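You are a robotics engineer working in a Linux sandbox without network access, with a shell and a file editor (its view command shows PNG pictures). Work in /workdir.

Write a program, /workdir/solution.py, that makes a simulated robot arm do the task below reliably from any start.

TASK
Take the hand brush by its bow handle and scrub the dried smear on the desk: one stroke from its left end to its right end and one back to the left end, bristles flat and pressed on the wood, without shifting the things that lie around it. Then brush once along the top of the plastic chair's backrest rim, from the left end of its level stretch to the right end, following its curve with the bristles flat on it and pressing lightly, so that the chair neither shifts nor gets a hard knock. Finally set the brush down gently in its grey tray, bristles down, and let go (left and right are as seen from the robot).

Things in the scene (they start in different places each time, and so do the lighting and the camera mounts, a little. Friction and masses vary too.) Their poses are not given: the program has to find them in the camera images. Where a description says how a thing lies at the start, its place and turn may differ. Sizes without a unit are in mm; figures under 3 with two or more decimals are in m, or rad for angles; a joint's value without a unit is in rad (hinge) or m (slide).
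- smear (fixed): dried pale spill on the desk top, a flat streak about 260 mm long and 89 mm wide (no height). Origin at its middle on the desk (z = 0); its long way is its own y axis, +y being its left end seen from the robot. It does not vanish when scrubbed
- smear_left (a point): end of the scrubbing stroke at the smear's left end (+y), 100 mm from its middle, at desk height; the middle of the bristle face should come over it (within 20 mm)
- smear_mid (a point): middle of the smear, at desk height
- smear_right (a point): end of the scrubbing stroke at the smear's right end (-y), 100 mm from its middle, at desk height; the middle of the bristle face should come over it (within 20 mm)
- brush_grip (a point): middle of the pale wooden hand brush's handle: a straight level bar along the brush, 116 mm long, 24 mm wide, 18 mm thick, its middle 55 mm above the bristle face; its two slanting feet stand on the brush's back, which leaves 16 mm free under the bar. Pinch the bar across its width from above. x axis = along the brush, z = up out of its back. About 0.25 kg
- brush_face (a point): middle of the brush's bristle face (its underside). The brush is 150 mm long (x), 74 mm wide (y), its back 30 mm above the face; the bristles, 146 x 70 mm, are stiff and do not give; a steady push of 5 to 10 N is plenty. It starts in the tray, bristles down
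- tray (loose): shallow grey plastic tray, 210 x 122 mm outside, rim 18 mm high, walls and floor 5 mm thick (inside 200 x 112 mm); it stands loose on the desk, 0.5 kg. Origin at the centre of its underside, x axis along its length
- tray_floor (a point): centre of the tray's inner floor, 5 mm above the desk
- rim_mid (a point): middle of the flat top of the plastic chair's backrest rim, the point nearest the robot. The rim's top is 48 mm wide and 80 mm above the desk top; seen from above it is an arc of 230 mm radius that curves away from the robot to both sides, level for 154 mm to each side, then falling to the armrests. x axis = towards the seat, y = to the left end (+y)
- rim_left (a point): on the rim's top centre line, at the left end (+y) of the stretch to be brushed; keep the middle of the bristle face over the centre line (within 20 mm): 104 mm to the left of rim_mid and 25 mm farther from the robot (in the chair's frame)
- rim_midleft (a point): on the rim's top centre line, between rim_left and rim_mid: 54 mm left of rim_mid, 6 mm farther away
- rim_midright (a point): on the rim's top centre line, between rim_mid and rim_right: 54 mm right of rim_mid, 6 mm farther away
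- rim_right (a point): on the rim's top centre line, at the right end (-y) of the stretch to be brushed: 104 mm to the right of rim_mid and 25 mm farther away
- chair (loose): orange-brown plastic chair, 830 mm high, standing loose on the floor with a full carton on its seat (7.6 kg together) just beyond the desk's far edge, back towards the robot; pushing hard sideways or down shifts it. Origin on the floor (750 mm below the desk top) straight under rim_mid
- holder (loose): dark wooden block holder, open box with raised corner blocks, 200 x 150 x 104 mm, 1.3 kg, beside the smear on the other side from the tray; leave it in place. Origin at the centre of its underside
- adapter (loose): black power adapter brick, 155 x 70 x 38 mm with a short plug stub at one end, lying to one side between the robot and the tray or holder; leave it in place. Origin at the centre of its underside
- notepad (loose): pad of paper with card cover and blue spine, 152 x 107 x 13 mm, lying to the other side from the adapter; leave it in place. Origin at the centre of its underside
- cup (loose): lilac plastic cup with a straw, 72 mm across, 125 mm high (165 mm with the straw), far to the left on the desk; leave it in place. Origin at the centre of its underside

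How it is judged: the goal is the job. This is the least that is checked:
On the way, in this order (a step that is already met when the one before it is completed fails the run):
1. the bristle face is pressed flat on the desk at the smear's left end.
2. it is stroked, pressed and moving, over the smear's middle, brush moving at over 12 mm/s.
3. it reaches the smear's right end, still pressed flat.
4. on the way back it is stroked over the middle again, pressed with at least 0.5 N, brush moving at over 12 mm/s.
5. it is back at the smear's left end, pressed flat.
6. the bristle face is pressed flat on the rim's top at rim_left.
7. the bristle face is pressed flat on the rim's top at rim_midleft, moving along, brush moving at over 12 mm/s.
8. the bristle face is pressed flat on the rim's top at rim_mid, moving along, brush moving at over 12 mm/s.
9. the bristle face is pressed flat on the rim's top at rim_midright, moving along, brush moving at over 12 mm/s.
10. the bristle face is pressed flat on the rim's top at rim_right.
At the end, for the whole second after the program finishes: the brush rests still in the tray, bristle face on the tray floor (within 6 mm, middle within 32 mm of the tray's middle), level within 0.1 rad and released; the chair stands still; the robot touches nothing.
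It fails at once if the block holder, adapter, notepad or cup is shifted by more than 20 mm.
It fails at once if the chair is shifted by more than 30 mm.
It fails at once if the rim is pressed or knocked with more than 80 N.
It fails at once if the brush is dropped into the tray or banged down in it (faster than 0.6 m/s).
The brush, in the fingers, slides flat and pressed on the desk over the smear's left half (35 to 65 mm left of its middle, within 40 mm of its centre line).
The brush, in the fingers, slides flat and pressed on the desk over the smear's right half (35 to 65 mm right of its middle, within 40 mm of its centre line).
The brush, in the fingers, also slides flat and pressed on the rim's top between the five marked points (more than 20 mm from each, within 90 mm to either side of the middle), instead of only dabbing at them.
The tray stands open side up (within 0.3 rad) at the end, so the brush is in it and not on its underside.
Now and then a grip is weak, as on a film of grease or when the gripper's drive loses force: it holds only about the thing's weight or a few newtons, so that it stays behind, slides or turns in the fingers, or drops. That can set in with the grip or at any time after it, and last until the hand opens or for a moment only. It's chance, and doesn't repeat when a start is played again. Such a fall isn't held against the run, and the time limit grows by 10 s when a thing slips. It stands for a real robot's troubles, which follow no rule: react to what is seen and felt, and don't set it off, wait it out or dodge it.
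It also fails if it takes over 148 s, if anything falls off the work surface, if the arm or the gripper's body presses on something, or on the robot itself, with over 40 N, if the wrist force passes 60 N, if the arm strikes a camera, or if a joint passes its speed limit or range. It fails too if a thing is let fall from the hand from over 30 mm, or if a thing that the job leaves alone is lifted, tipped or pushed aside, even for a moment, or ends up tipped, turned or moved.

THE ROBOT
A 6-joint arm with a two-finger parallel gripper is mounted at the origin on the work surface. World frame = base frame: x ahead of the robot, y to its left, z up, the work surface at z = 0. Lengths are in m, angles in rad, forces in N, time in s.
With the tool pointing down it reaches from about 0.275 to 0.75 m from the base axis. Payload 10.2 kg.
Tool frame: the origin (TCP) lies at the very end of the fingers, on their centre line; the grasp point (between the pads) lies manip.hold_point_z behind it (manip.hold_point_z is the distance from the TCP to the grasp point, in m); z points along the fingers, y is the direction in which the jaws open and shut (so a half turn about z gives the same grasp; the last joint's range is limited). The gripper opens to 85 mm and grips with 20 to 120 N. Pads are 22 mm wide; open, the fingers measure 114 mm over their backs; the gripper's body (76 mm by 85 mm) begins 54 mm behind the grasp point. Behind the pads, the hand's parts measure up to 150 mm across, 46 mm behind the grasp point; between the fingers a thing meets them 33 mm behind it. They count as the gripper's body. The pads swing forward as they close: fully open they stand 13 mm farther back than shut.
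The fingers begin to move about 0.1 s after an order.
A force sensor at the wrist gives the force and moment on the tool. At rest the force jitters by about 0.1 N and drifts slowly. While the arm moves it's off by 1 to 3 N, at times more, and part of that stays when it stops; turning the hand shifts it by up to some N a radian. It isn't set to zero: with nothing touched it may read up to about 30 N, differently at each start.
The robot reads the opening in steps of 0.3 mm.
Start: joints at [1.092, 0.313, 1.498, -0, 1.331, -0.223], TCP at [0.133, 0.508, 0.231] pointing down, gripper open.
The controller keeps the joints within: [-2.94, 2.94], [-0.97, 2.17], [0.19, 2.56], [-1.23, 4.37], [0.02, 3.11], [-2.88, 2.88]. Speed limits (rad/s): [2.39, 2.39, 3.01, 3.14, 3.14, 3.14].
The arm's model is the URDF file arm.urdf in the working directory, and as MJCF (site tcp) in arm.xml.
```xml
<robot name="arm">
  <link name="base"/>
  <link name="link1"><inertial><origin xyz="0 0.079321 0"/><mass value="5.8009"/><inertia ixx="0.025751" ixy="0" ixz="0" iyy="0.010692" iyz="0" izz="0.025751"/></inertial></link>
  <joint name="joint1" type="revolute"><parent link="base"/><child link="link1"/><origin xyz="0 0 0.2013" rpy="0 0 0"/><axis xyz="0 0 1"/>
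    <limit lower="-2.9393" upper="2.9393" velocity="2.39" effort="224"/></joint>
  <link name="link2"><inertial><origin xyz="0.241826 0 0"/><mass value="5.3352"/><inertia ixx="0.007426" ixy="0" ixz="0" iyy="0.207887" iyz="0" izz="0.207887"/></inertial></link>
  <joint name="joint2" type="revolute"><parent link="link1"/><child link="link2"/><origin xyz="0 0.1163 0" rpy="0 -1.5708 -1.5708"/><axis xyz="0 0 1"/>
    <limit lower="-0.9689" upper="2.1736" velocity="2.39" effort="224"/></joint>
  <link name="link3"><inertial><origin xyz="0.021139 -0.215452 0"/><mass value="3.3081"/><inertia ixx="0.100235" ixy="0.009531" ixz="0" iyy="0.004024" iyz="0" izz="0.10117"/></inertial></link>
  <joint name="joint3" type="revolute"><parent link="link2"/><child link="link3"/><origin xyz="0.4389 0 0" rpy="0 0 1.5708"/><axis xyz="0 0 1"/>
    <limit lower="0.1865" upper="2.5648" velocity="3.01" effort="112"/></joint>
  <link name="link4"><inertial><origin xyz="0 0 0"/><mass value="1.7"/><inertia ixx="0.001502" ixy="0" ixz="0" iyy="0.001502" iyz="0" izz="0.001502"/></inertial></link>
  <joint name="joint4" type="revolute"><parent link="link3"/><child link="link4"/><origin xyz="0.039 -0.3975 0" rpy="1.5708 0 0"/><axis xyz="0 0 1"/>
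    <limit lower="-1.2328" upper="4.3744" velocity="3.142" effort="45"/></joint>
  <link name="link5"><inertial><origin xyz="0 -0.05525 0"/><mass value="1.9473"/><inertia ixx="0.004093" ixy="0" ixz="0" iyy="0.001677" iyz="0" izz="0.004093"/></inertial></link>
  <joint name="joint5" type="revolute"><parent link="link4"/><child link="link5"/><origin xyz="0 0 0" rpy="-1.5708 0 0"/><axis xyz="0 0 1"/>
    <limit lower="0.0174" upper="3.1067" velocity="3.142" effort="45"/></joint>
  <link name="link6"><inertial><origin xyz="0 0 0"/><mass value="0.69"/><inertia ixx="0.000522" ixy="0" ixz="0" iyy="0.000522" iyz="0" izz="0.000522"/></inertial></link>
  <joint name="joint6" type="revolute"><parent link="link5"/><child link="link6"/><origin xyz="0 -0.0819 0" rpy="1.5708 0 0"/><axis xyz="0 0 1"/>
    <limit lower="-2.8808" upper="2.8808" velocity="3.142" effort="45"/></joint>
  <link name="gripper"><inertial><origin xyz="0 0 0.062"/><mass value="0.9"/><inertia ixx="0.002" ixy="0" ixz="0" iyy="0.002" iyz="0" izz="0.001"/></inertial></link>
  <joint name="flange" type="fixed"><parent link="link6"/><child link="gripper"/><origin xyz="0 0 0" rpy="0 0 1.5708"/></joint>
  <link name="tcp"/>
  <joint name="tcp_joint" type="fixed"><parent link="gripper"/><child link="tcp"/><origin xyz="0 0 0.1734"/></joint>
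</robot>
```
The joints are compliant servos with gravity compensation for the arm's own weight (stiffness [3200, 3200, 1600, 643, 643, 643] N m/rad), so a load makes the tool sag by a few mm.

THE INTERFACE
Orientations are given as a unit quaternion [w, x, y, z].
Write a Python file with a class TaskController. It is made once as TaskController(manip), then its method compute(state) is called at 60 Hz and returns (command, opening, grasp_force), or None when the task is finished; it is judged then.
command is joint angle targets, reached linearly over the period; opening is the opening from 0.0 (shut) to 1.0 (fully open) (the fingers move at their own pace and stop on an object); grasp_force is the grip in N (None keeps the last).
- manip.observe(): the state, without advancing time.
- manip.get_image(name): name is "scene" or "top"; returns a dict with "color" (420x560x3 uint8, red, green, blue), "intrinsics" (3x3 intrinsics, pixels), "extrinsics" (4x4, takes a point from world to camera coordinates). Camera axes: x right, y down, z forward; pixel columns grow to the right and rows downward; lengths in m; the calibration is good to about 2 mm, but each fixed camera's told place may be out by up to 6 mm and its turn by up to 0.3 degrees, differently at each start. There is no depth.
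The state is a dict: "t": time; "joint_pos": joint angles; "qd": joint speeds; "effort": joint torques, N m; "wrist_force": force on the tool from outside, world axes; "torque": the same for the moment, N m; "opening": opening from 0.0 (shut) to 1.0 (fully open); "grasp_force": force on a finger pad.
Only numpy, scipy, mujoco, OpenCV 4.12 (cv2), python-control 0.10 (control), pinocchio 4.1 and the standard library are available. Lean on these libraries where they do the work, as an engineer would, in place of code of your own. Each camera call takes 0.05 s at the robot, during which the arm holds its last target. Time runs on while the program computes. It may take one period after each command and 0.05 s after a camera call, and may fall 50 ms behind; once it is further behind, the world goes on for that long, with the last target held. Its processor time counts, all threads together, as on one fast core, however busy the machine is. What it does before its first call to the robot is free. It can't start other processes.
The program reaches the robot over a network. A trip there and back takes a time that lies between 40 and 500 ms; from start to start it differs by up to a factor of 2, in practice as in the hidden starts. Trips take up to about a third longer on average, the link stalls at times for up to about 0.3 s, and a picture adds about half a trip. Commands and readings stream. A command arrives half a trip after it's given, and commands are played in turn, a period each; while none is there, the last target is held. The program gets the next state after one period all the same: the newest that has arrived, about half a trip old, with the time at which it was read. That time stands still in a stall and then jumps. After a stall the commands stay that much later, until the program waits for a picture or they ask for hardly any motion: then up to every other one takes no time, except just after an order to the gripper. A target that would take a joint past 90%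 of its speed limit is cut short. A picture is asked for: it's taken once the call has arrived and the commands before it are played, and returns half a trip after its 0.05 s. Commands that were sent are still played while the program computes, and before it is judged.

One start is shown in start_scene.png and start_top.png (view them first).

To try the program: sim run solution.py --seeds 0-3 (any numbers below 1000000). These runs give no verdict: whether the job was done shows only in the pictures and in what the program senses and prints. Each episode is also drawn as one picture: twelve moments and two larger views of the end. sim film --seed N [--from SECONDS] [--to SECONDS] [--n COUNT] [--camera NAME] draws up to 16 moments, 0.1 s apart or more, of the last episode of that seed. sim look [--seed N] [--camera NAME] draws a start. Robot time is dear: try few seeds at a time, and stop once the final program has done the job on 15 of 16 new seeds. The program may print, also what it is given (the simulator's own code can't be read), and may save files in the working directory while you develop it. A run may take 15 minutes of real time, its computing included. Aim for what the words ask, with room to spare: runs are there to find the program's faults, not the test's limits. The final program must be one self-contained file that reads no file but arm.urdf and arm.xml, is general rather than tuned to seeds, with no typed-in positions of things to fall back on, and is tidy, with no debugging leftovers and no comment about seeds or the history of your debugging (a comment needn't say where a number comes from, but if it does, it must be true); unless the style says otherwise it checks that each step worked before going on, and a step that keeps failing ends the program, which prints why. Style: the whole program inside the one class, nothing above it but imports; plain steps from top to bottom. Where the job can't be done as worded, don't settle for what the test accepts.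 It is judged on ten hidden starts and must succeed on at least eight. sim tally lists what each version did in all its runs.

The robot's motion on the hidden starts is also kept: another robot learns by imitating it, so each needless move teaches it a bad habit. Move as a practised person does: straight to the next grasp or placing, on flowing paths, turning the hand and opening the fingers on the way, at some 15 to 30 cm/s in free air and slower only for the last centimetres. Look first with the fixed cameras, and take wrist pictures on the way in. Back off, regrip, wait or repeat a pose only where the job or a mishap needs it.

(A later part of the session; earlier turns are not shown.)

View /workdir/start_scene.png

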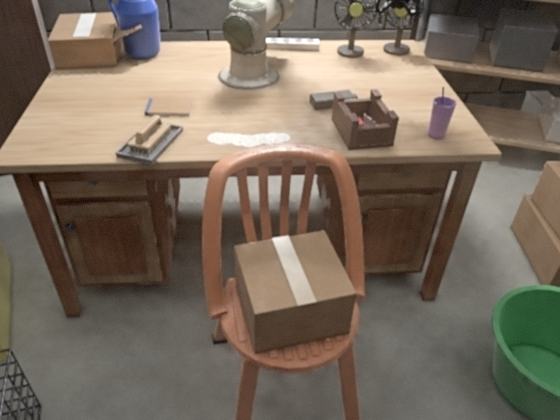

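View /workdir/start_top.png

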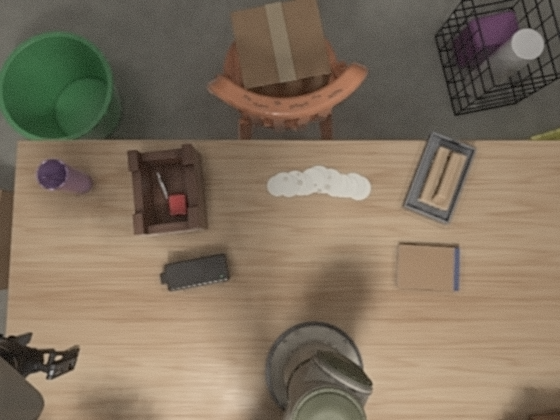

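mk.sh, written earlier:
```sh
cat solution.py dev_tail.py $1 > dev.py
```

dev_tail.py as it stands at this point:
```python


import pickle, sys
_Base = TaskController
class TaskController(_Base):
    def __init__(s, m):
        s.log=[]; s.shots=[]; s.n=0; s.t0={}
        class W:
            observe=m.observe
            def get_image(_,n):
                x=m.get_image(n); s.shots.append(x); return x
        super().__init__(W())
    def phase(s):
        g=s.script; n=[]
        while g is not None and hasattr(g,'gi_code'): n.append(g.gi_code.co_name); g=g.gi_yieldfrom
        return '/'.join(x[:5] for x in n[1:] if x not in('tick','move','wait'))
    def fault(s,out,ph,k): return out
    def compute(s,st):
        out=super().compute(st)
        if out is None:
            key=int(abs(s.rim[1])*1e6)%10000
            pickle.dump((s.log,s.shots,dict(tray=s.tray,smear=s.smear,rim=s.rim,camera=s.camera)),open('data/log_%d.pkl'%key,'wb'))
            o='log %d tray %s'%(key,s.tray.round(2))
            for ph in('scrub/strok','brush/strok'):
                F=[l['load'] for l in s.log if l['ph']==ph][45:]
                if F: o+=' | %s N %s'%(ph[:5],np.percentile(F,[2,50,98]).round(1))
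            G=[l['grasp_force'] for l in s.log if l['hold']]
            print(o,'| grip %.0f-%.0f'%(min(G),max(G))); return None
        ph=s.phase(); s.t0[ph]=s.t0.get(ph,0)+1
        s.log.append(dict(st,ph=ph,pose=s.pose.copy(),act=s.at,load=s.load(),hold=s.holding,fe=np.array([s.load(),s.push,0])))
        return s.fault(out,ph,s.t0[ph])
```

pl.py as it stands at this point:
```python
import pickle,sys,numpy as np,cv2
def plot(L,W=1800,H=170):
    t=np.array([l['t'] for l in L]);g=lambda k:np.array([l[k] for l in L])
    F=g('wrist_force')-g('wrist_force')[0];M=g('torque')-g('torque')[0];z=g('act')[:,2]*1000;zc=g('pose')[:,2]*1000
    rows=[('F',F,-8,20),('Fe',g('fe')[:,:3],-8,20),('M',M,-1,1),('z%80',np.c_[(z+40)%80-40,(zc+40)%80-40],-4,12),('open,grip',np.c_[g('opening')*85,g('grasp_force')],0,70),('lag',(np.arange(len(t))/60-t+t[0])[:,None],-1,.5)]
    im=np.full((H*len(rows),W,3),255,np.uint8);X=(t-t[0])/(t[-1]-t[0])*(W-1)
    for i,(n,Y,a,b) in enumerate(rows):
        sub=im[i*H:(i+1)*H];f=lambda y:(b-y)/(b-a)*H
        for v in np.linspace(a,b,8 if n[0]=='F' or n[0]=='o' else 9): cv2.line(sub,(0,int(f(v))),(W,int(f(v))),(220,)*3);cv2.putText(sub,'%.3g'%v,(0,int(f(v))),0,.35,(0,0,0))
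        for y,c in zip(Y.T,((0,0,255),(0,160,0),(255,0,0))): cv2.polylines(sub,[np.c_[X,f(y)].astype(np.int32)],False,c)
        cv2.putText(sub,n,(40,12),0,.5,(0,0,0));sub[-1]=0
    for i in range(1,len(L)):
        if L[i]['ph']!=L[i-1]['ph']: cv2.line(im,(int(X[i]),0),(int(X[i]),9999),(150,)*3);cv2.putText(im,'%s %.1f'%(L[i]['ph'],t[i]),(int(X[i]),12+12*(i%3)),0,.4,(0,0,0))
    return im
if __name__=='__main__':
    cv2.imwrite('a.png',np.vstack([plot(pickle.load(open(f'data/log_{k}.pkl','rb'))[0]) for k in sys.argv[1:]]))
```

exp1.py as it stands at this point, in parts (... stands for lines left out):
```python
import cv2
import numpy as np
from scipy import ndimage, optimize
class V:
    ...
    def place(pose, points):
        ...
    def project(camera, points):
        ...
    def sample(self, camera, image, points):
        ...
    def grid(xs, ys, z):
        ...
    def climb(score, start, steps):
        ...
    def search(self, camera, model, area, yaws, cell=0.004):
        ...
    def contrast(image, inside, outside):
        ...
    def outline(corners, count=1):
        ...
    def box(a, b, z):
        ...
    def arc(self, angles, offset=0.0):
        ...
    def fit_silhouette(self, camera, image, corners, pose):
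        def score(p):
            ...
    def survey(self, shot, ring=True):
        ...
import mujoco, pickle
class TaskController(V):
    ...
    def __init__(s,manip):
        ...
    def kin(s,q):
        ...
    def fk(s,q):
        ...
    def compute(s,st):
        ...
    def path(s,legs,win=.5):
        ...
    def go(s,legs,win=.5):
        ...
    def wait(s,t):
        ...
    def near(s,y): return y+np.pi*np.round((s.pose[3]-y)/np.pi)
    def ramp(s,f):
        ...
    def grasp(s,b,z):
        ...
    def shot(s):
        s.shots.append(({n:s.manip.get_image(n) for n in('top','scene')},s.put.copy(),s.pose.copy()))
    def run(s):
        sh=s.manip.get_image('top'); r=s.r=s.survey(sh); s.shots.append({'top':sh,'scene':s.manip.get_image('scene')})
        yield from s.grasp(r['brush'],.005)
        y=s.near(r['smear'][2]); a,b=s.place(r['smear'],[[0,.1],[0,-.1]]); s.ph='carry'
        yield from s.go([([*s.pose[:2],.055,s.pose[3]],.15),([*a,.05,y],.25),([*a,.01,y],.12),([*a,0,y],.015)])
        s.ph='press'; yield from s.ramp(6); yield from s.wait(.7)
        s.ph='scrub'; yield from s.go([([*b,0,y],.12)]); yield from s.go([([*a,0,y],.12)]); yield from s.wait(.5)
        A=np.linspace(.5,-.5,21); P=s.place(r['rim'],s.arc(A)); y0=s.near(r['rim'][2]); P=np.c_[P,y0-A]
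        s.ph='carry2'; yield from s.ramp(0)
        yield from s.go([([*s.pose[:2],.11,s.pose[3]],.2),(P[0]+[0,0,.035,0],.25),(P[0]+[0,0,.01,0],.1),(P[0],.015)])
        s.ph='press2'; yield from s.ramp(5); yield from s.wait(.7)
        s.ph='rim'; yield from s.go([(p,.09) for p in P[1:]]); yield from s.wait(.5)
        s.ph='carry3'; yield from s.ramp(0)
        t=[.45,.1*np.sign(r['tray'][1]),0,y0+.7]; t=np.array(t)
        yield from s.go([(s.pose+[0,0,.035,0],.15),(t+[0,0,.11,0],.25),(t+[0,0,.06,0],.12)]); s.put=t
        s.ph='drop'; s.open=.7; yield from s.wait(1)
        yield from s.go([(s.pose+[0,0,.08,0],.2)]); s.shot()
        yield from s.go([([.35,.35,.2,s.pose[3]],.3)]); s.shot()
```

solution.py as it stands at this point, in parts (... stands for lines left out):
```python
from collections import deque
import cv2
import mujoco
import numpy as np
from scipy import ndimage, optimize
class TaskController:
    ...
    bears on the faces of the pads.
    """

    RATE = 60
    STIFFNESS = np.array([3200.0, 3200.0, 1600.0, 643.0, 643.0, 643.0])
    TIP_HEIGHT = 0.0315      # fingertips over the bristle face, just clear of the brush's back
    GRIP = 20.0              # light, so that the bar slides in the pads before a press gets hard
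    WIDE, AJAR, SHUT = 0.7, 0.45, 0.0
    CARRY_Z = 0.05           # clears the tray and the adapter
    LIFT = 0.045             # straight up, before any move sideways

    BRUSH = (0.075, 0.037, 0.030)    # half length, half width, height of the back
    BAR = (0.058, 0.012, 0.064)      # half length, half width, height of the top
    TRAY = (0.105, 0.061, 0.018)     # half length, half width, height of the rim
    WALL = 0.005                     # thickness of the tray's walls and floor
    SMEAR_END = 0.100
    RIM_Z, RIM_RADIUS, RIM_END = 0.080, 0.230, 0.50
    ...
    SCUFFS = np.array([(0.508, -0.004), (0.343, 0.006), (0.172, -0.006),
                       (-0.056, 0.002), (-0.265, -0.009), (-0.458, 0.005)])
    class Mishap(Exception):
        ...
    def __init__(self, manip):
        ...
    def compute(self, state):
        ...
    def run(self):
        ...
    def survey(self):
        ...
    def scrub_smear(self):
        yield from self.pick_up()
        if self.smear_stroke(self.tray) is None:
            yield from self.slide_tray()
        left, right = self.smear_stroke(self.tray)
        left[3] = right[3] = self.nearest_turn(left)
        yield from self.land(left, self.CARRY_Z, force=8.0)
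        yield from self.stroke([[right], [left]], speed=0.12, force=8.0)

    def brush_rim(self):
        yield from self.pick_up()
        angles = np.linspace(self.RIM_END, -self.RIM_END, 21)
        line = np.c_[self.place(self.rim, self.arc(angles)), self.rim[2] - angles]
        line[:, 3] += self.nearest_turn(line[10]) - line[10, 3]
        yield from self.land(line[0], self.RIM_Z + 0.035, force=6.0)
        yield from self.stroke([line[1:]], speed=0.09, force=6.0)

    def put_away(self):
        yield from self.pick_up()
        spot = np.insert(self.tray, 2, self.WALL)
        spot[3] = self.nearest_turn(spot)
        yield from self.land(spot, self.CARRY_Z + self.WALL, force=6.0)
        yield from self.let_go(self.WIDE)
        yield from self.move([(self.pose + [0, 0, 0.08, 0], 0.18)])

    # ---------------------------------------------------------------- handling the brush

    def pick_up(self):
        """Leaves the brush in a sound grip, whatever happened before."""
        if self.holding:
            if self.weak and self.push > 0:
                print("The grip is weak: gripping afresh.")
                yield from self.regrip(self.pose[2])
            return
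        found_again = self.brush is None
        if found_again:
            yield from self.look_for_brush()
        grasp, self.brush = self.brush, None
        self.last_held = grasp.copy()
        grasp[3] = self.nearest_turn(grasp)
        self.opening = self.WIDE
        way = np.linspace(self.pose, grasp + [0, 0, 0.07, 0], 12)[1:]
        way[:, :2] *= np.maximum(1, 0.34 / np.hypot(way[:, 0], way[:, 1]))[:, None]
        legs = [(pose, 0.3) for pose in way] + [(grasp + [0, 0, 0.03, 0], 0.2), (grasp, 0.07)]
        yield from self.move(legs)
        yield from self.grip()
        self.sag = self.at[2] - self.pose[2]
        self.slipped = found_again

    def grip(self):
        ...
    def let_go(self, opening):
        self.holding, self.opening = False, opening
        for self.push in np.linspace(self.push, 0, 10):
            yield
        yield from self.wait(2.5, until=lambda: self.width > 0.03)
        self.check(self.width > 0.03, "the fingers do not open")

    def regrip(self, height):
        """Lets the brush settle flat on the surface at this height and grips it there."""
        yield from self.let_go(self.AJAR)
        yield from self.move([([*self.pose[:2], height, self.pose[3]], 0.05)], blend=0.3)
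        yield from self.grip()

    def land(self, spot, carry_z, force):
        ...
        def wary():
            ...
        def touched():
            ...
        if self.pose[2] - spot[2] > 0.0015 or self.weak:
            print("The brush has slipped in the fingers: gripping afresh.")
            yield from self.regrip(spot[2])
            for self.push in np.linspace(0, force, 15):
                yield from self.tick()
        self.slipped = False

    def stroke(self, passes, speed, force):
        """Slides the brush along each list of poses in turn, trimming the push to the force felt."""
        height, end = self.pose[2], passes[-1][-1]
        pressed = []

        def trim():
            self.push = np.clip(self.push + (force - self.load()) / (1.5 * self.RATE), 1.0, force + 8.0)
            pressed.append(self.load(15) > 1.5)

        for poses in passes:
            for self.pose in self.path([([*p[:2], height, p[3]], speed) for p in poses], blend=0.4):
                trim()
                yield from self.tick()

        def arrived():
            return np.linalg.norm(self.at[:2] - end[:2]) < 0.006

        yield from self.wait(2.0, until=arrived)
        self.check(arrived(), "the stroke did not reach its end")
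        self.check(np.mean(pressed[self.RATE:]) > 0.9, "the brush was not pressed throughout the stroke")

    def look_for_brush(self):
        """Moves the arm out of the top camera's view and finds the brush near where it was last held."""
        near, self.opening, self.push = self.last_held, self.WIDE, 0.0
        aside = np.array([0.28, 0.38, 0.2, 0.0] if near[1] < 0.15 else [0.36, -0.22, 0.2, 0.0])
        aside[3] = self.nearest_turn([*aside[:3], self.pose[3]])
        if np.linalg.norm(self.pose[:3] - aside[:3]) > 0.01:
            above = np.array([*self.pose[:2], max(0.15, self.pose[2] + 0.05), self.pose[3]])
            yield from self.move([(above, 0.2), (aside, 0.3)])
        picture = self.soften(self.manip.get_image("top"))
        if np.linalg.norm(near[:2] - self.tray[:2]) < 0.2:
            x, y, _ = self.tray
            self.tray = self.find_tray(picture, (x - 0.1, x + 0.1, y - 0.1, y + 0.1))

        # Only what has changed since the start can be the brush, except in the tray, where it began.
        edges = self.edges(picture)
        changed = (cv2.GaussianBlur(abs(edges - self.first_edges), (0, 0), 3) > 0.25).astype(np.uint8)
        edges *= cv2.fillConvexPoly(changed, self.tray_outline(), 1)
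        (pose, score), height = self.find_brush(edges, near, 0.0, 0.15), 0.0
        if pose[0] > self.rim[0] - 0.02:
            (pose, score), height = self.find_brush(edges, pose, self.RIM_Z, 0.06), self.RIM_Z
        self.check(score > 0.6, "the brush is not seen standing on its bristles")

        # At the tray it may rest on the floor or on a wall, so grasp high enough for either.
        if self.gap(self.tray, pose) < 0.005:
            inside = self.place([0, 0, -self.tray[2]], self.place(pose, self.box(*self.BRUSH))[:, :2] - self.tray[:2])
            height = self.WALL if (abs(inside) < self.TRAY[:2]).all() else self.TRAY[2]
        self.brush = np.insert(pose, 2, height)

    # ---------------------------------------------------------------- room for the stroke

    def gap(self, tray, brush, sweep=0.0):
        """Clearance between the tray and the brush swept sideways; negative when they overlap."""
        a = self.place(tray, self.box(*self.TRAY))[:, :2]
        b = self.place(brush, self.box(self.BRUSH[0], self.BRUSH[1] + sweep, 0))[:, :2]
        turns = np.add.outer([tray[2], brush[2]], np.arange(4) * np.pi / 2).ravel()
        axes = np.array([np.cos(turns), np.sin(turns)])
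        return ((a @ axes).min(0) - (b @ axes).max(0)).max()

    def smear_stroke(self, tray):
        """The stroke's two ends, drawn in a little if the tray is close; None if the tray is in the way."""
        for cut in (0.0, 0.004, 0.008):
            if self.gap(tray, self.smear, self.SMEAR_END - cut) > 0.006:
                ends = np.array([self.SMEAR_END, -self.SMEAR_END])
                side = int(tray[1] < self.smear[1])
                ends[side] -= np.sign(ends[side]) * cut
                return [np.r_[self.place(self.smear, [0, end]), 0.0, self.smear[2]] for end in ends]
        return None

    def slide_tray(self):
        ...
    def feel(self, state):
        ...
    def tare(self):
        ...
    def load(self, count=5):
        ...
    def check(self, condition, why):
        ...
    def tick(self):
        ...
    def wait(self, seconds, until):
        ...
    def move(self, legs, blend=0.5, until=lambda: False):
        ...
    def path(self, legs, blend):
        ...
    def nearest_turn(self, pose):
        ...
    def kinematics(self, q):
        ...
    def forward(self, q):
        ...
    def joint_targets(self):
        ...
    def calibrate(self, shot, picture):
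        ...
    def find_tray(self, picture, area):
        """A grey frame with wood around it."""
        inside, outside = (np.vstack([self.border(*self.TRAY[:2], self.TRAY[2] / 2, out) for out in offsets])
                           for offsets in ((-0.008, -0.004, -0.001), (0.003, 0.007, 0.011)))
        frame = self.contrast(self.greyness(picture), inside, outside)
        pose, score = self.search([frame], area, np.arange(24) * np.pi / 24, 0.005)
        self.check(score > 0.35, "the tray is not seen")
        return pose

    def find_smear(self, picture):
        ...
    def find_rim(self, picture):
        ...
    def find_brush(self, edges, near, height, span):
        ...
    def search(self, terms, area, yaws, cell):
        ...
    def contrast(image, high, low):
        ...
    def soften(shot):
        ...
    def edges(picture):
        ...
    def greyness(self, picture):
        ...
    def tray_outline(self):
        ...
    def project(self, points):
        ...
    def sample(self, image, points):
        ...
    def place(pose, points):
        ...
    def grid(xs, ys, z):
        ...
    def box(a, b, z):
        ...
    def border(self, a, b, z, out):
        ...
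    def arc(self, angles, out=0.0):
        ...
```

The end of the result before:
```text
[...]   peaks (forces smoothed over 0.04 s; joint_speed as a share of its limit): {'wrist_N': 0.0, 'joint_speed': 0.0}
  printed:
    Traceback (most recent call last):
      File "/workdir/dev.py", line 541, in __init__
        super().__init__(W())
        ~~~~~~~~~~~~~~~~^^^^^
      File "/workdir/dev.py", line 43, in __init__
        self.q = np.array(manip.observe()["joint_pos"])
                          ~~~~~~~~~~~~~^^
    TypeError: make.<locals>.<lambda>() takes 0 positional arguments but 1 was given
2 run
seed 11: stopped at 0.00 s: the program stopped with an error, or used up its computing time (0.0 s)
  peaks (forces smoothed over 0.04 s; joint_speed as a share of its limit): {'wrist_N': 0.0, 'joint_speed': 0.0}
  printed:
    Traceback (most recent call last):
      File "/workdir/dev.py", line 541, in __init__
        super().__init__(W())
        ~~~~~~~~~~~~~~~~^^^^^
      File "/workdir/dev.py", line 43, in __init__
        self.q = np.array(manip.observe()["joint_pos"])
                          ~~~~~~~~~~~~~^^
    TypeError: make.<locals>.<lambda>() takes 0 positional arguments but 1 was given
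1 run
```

```bash
cd /workdir; sed -i 's/observe=m.observe/observe=staticmethod(m.observe)/' dev_tail.py; sed -i 's/score > 0.35, "the tray/score > 0.25, "the tray/' solution.py; sh mk.sh; sim run dev.py --seeds 1-2;  sim run dev.py --seeds 11
```

```text
seed 1: ran (25.02 s, 0.21 s of it while the program computed)
  peaks (forces smoothed over 0.04 s; joint_speed as a share of its limit): {'wrist_N': 13.85, 'joint_speed': 0.36}
  printed:
    Done: the brush is back in its tray.
    log 786 tray [0.45 0.3  0.51] | scrub N [ 7.   8.4 10.8] | brush N [ 2.2  7.8 14.4] | grip 22-25
seed 2: ran (29.65 s, 0.23 s of it while the program computed)
  peaks (forces smoothed over 0.04 s; joint_speed as a share of its limit): {'wrist_N': 16.96, 'joint_speed': 0.39}
  printed:
    Done: the brush is back in its tray.
    log 9368 tray [ 0.39 -0.47  2.7 ] | scrub N [ 5.5  8.6 11.7] | brush N [6.8 7.8 9.1] | grip 22-25
seed 1 drawn, picture: /workdir/pics/film_21_1.png
seed 2 drawn, picture: /workdir/pics/film_21_2.png
2 run
seed 11: ran (29.73 s, 0.22 s of it while the program computed)
  peaks (forces smoothed over 0.04 s; joint_speed as a share of its limit): {'wrist_N': 16.46, 'joint_speed': 0.38}
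  printed:
    The tray is in the stroke's way: sliding it 50 mm.
    Done: the brush is back in its tray.
    log 3101 tray [ 0.48 -0.29  0.82] | scrub N [ 5.5  8.2 12.3] | brush N [ 5.9  7.7 11. ] | grip 22-25
seed 11 drawn, picture: /workdir/pics/film_22_11.png
1 run
```

```bash
cd /workdir; python - <<'E'
s=open('pl.py').read()
s=s.replace(",('lag',(np.arange(len(t))/60-t+t[0])[:,None],-1,.5)","").replace("('M',M,-1,1),","").replace("('Fe',","('load,push',")
open('pl.py','w').write(s)
E
python pl.py 786 9368 3101
```

View /workdir/a.png

View /workdir/pics/film_22_11.png

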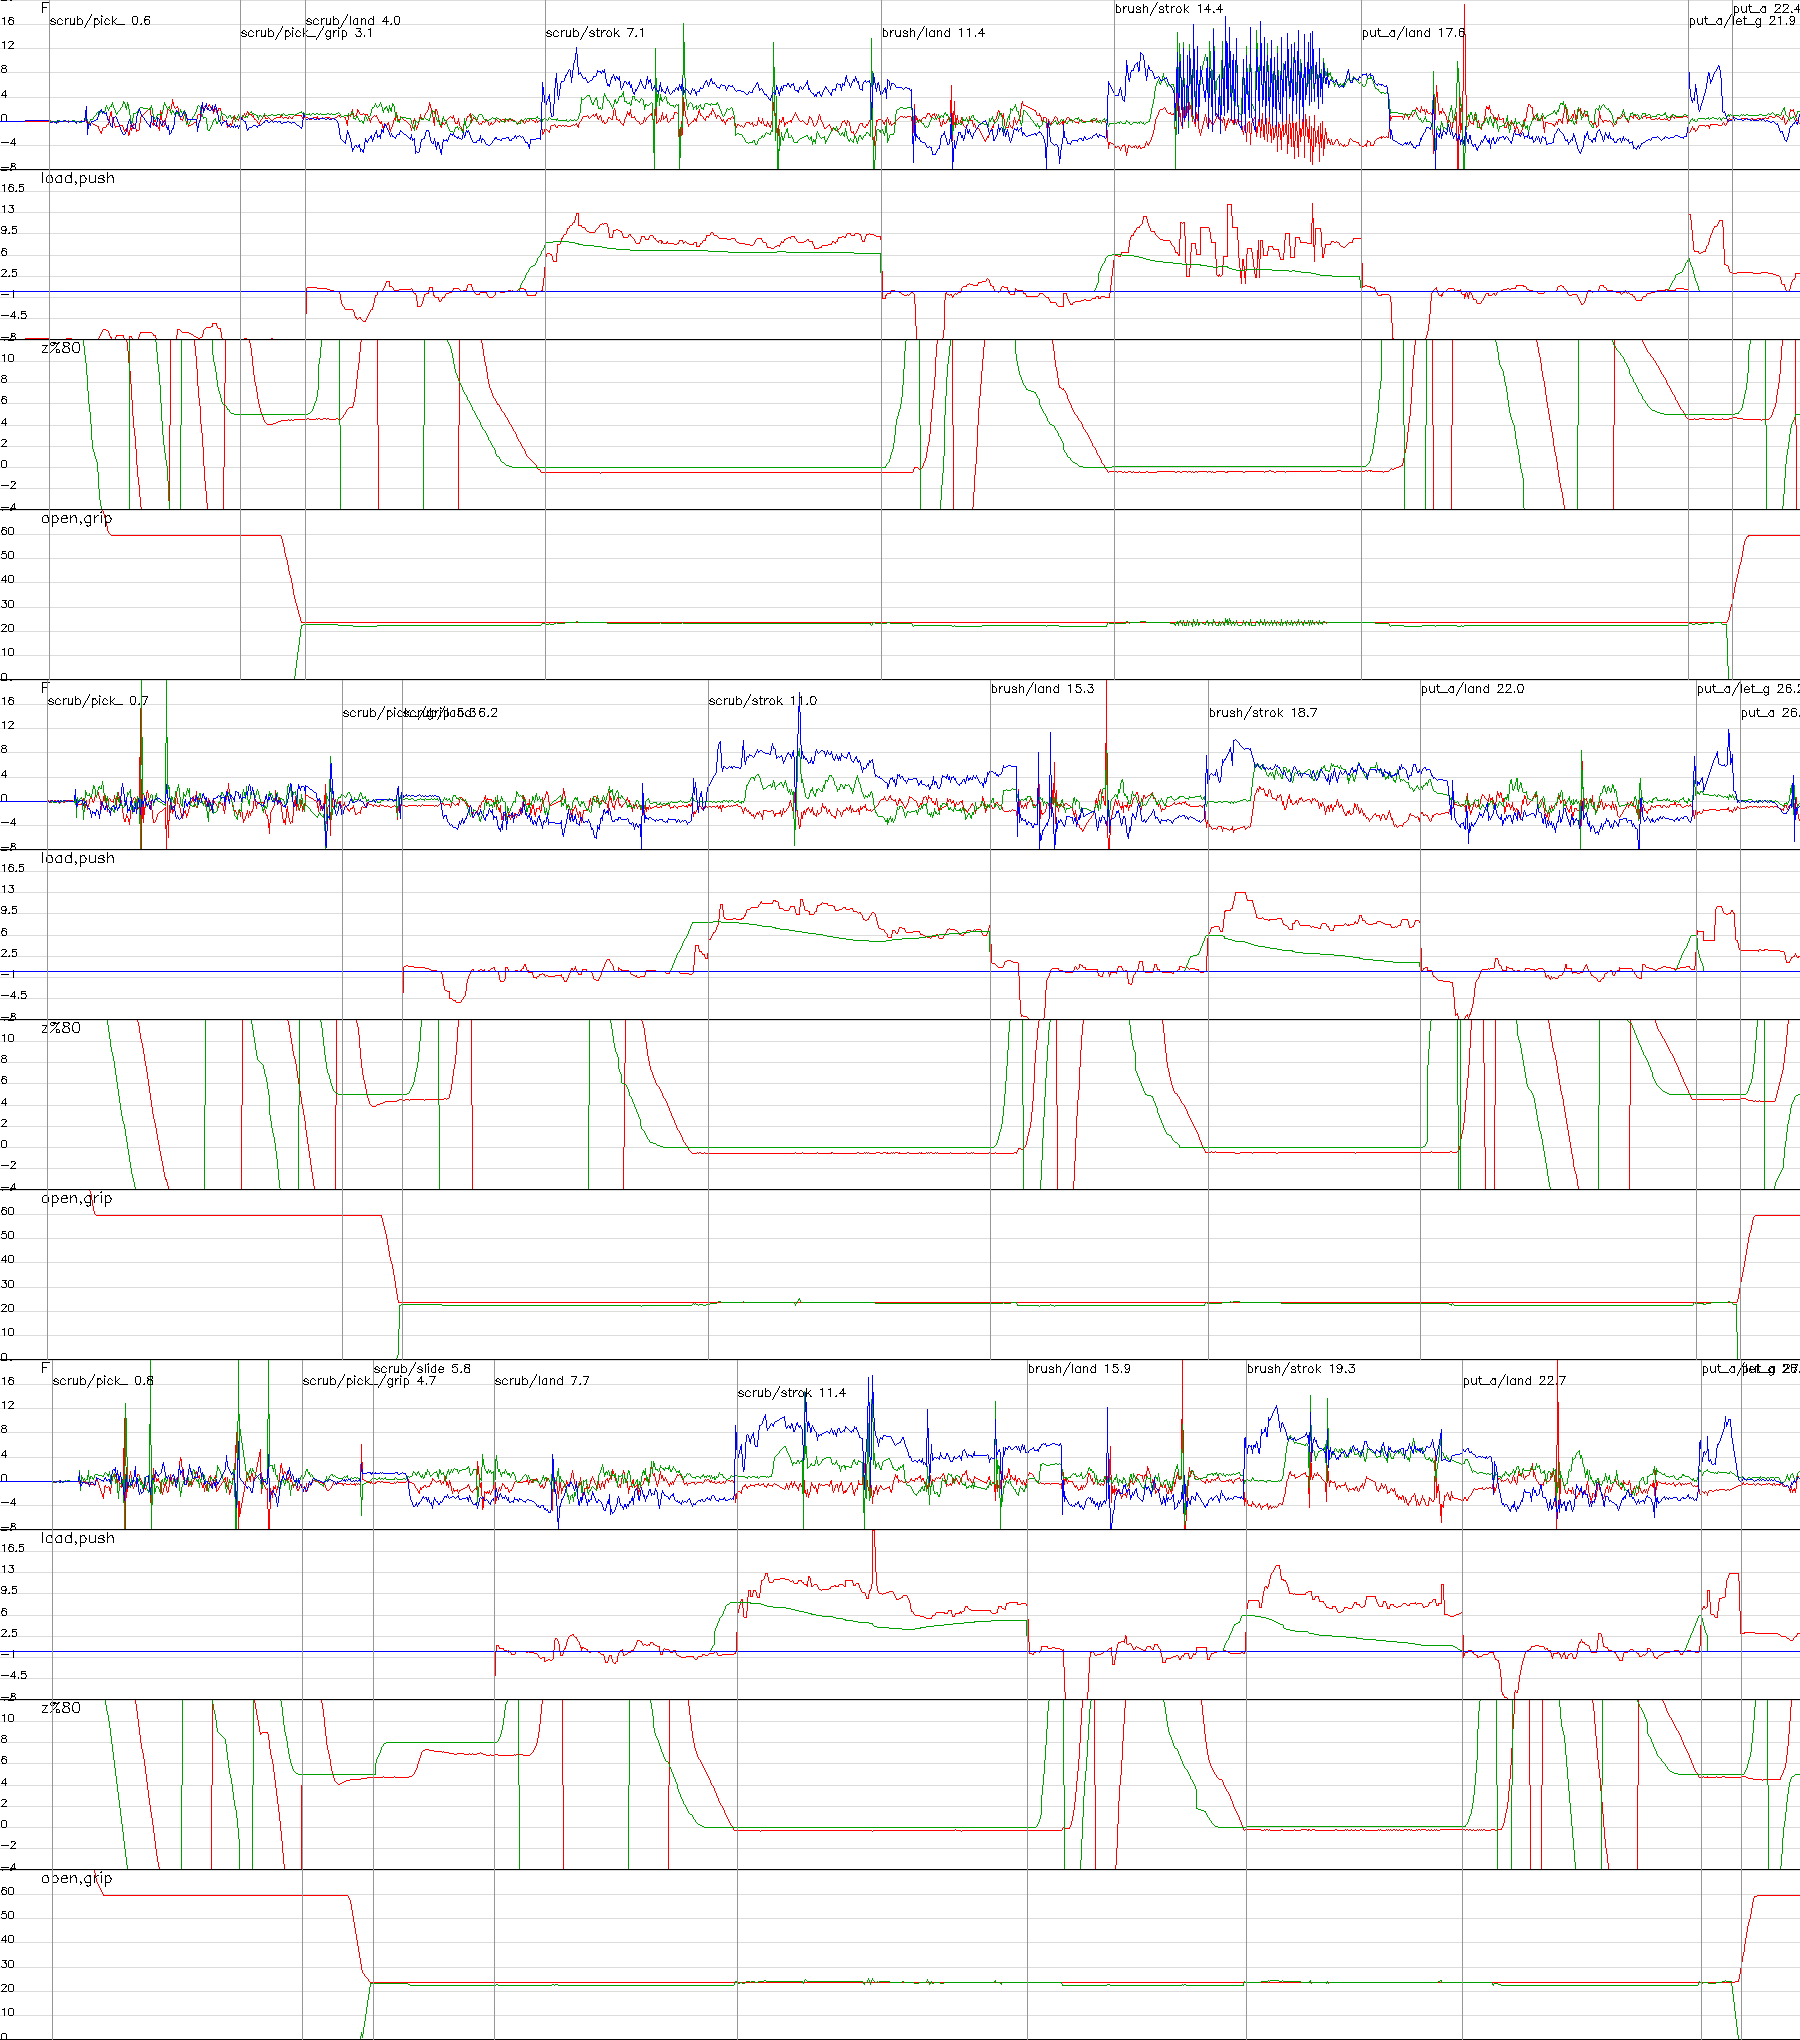

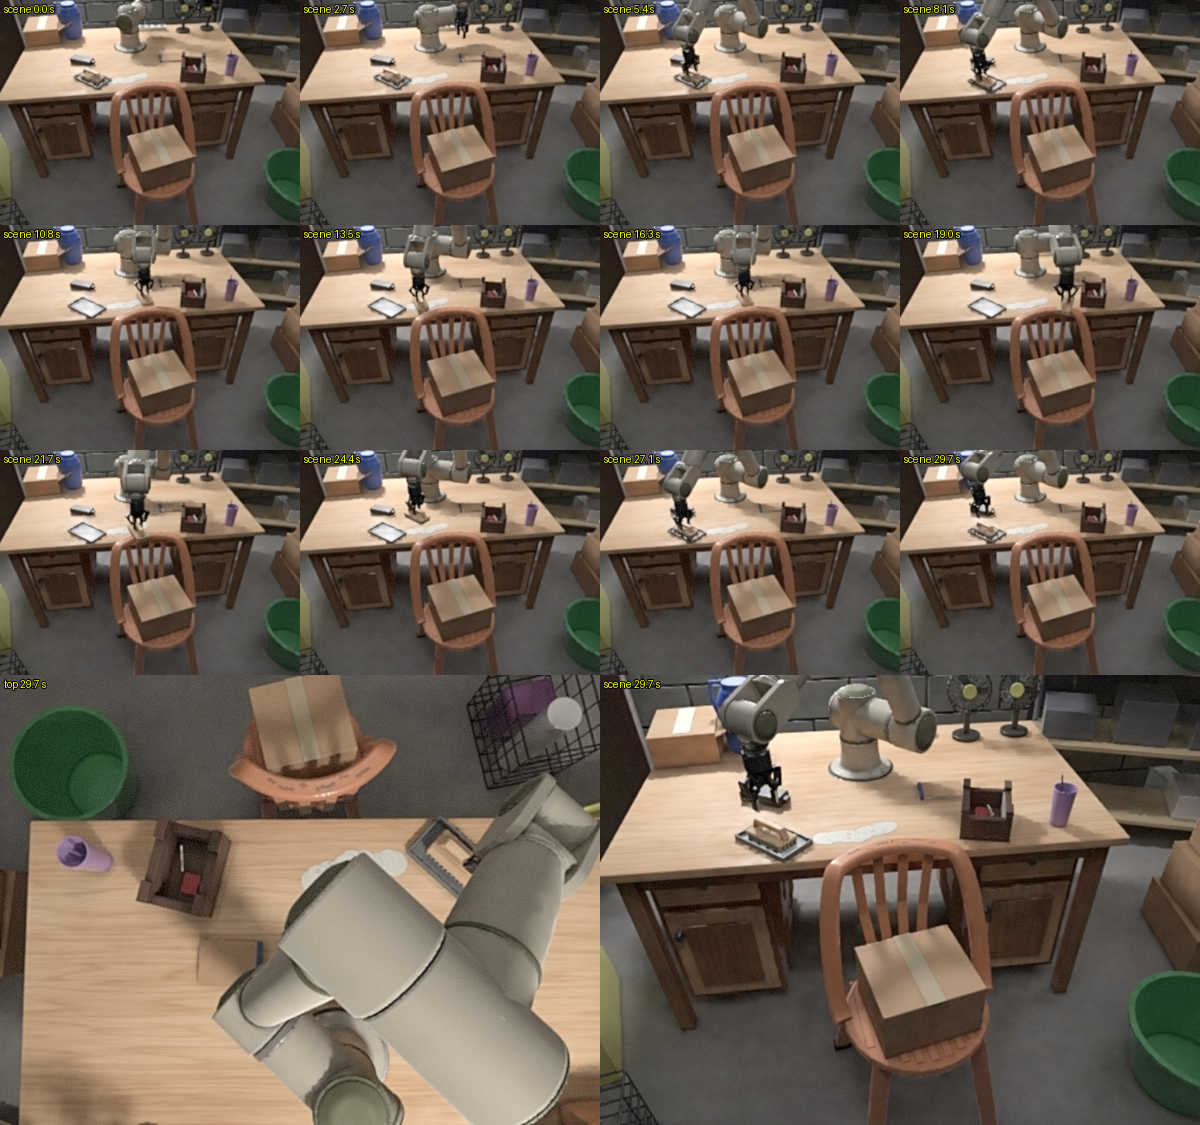

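```bash
cd /workdir; python - <<'E'
s=open('solution.py').read()
def rep(a,b):
    global s
    assert s.count(a)==1,a
    s=s.replace(a,b)
def between(a,b,new):
    global s
    i=s.index(a);j=s.index(b,i);s=s[:i]+new+s[j:]
rep("    WIDE, AJAR","    WEIGHT = 2.5             # of the brush\n    WIDE, AJAR")
rep('''        yield from self.land(left, self.CARRY_Z, force=8.0)
''','''        yield from self.land(left, self.CARRY_Z)
        yield from self.seat(left[2])
''')
rep('''0.035, force=6.0)
''','''0.035)
        yield from self.seat(self.RIM_Z)
''')
rep("speed=0.09, force=6.0","speed=0.09, force=5.5")
between("    def put_away","    # ----",'''    def put_away(self):
        if not self.holding:
            yield from self.look_for_brush()
            if self.in_tray(self.brush[[0, 1, 3]]):
                return
        yield from self.pick_up()
        spot = np.insert(self.tray, 2, self.WALL)
        spot[3] = self.nearest_turn(spot)
        yield from self.land(spot, self.CARRY_Z + self.WALL)
        on_floor = self.pose[2] < self.WALL + 0.002
        yield from self.let_go(self.WIDE)
        if on_floor:
            yield from self.move([(self.pose + [0, 0, 0.08, 0], 0.18)])
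        else:
            yield from self.look_for_brush()
            self.check(self.in_tray(self.brush[[0, 1, 3]]), "the brush is not in the tray")

''')
between("    def pick_up","        grasp, self.brush",'''    def pick_up(self):
        """Leaves the brush in a sound grip, whatever happened before."""
        if self.holding:
            if self.push > 0:
                yield from self.seat(self.pose[2])
            return
        yield from self.look_for_brush()
''')
rep("self.slipped = found_again","self.slipped = grasp[2] == self.TRAY[2]")
between("    def regrip","    def stroke",'''    def land(self, spot, carry_z):
        """Carries the brush to the spot and lowers it until the surface there is felt."""
        up = np.array([0, 0, 1, 0])
        here, self.push = self.pose.copy(), 0.0
        start = here + up * max(self.LIFT, carry_z - here[2] - 0.02)
        legs = [(start, 0.14)]
        if here[2] > carry_z:    # off the rim: get back over the desk before coming down
            between = [self.smear[0] + 0.03, 0.6 * here[1] + 0.4 * spot[1], start[2] - 0.015, (here[3] + spot[3]) / 2]
            legs.append((between, 0.25))
        legs += [(spot + up * (carry_z - spot[2]), 0.25), (spot + 0.010 * up, 0.10), (spot, 0.014)]

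        def touched():
            if np.linalg.norm(self.at[:2] - spot[:2]) > 0.004 or self.at[2] > spot[2] + 0.034:
                self.free_force = np.median(self.readings)
                return False
            return self.load() > 4.5

        def wary():
            return self.slipped and np.linalg.norm(self.pose[:2] - spot[:2]) < 0.003

        yield from self.move(legs, until=lambda: touched() or wary())
        if self.slipped and not touched():
            low = min(0.028, self.pose[2] - spot[2])
            yield from self.move([(spot + low * up, 0.05), (spot, 0.006)], until=touched)
        for tick in range(4 * self.RATE):
            if touched():
                self.pose[2], self.push = self.at[2] - self.sag, 4.0
                return
            self.push = min(4.0, self.push + 0.4)
            if tick > self.RATE:
                self.pose[2] -= 0.002 / self.RATE
            yield from self.tick()
        raise self.Mishap("no surface is felt under the brush")

    def seat(self, height):
        """If the grip is weak or the brush has slipped in it, lets the brush settle flat and grips it afresh."""
        if self.weak or self.pose[2] > height + 0.0015:
            print("The grip is weak or has slipped: gripping afresh.")
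            yield from self.let_go(self.AJAR)
            yield from self.move([([*self.pose[:2], height, self.pose[3]], 0.05)], blend=0.3)
            yield from self.grip()
        self.slipped = False

''')
rep('''        pressed = []
''','''        self.push, pressed = force - self.WEIGHT, []
''')
rep("self.RATE), 1.0, force + 8.0)","self.RATE), 0.5, force + 8.0)")
rep("pressed.append(self.load(15) > 1.5)","pressed.append(self.load(20) > 1.0)")
rep('''last held."""
''','''last held."""
        if self.brush is not None:
            return
''')
between("        # At the tray it may","    # ---",'''        # At the tray it may rest on a wall or on a neighbour, so grasp high enough for that.
        if self.in_tray(pose):
            height = self.WALL
        elif self.gap(self.tray, pose) < 0.03:
            height = self.TRAY[2]
        self.brush = np.insert(pose, 2, height)

''')
rep('''    def smear_stroke''','''    def in_tray(self, brush):
        corners = self.place(brush, self.box(*self.BRUSH))[:, :2] - self.tray[:2]
        return (abs(self.place([0, 0, -self.tray[2]], corners)) < np.subtract(self.TRAY[:2], self.WALL)).all()

    def smear_stroke''')
rep("room for the stroke","the tray")
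between("    def tare","    def load","")
open('solution.py','w').write(s)
s=open('dev_tail.py').read()
s+='''    def run(s):
        yield from super().run()
        if getattr(s,'AUDIT',True) and not s.holding:
            t,r=s.tray.copy(),s.rim.copy(); s.brush=None
            try:
                yield from s.look_for_brush()
                print('AUDIT brush-tray',(1000*s.place([0,0,-s.tray[2]],s.brush[:2]-s.tray[:2])).round(),'tray moved',(1000*(s.tray-t)[:2]).round(),'chair',(1000*(s.find_rim(s.soften(s.shots[-1]))-r)).round())
            except s.Mishap as e: print('AUDIT',e)
            s.rim=r
'''
open('dev_tail.py','w').write(s)
E
cat > f1.py <<'E'
_B2=TaskController
class TaskController(_B2):
    def survey(s):
        yield from super().survey(); s.brush[2]+=.012
    def joint_targets(s):
        if s.phase()!='brush/strok': return super().joint_targets()
        q=super().joint_targets(); p,R,J=s.kinematics(s.q); s.tl=min(getattr(s,'tl',0)+.0004,.006)
        ax=np.array([np.cos(s.pose[3]),np.sin(s.pose[3]),0]); ax*=np.sign(ax[0])
        return q+np.linalg.solve(J,np.r_[0,0,s.tl*.035,-s.tl*ax])
E
sh mk.sh f1.py; sim run dev.py --seeds 1 | tee o.txt; python pl.py $(grep -o 'log [0-9]*' o.txt | cut -c5-)
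```

View /workdir/a.png

```text
seed 1: stopped at 6.47 s: the force at the wrist passed 60 N (6.47 s, 0.21 s of it while the program computed)
  peaks (forces smoothed over 0.04 s; joint_speed as a share of its limit): {'wrist_N': 60.64, 'joint_speed': 0.36}
seed 1 drawn, picture: /workdir/pics/film_23_1.png
1 run
Traceback (most recent call last):
  File "/workdir/pl.py", line 16, in <module>
    cv2.imwrite('a.png',np.vstack([plot(pickle.load(open(f'data/log_{k}.pkl','rb'))[0]) for k in sys.argv[1:]]))
                        ~~~~~~~~~^^^^^^^^^^^^^^^^^^^^^^^^^^^^^^^^^^^^^^^^^^^^^^^^^^^^^^^^^^^^^^^^^^^^^^^^^^^^^^
ValueError: need at least one array to concatenate
```

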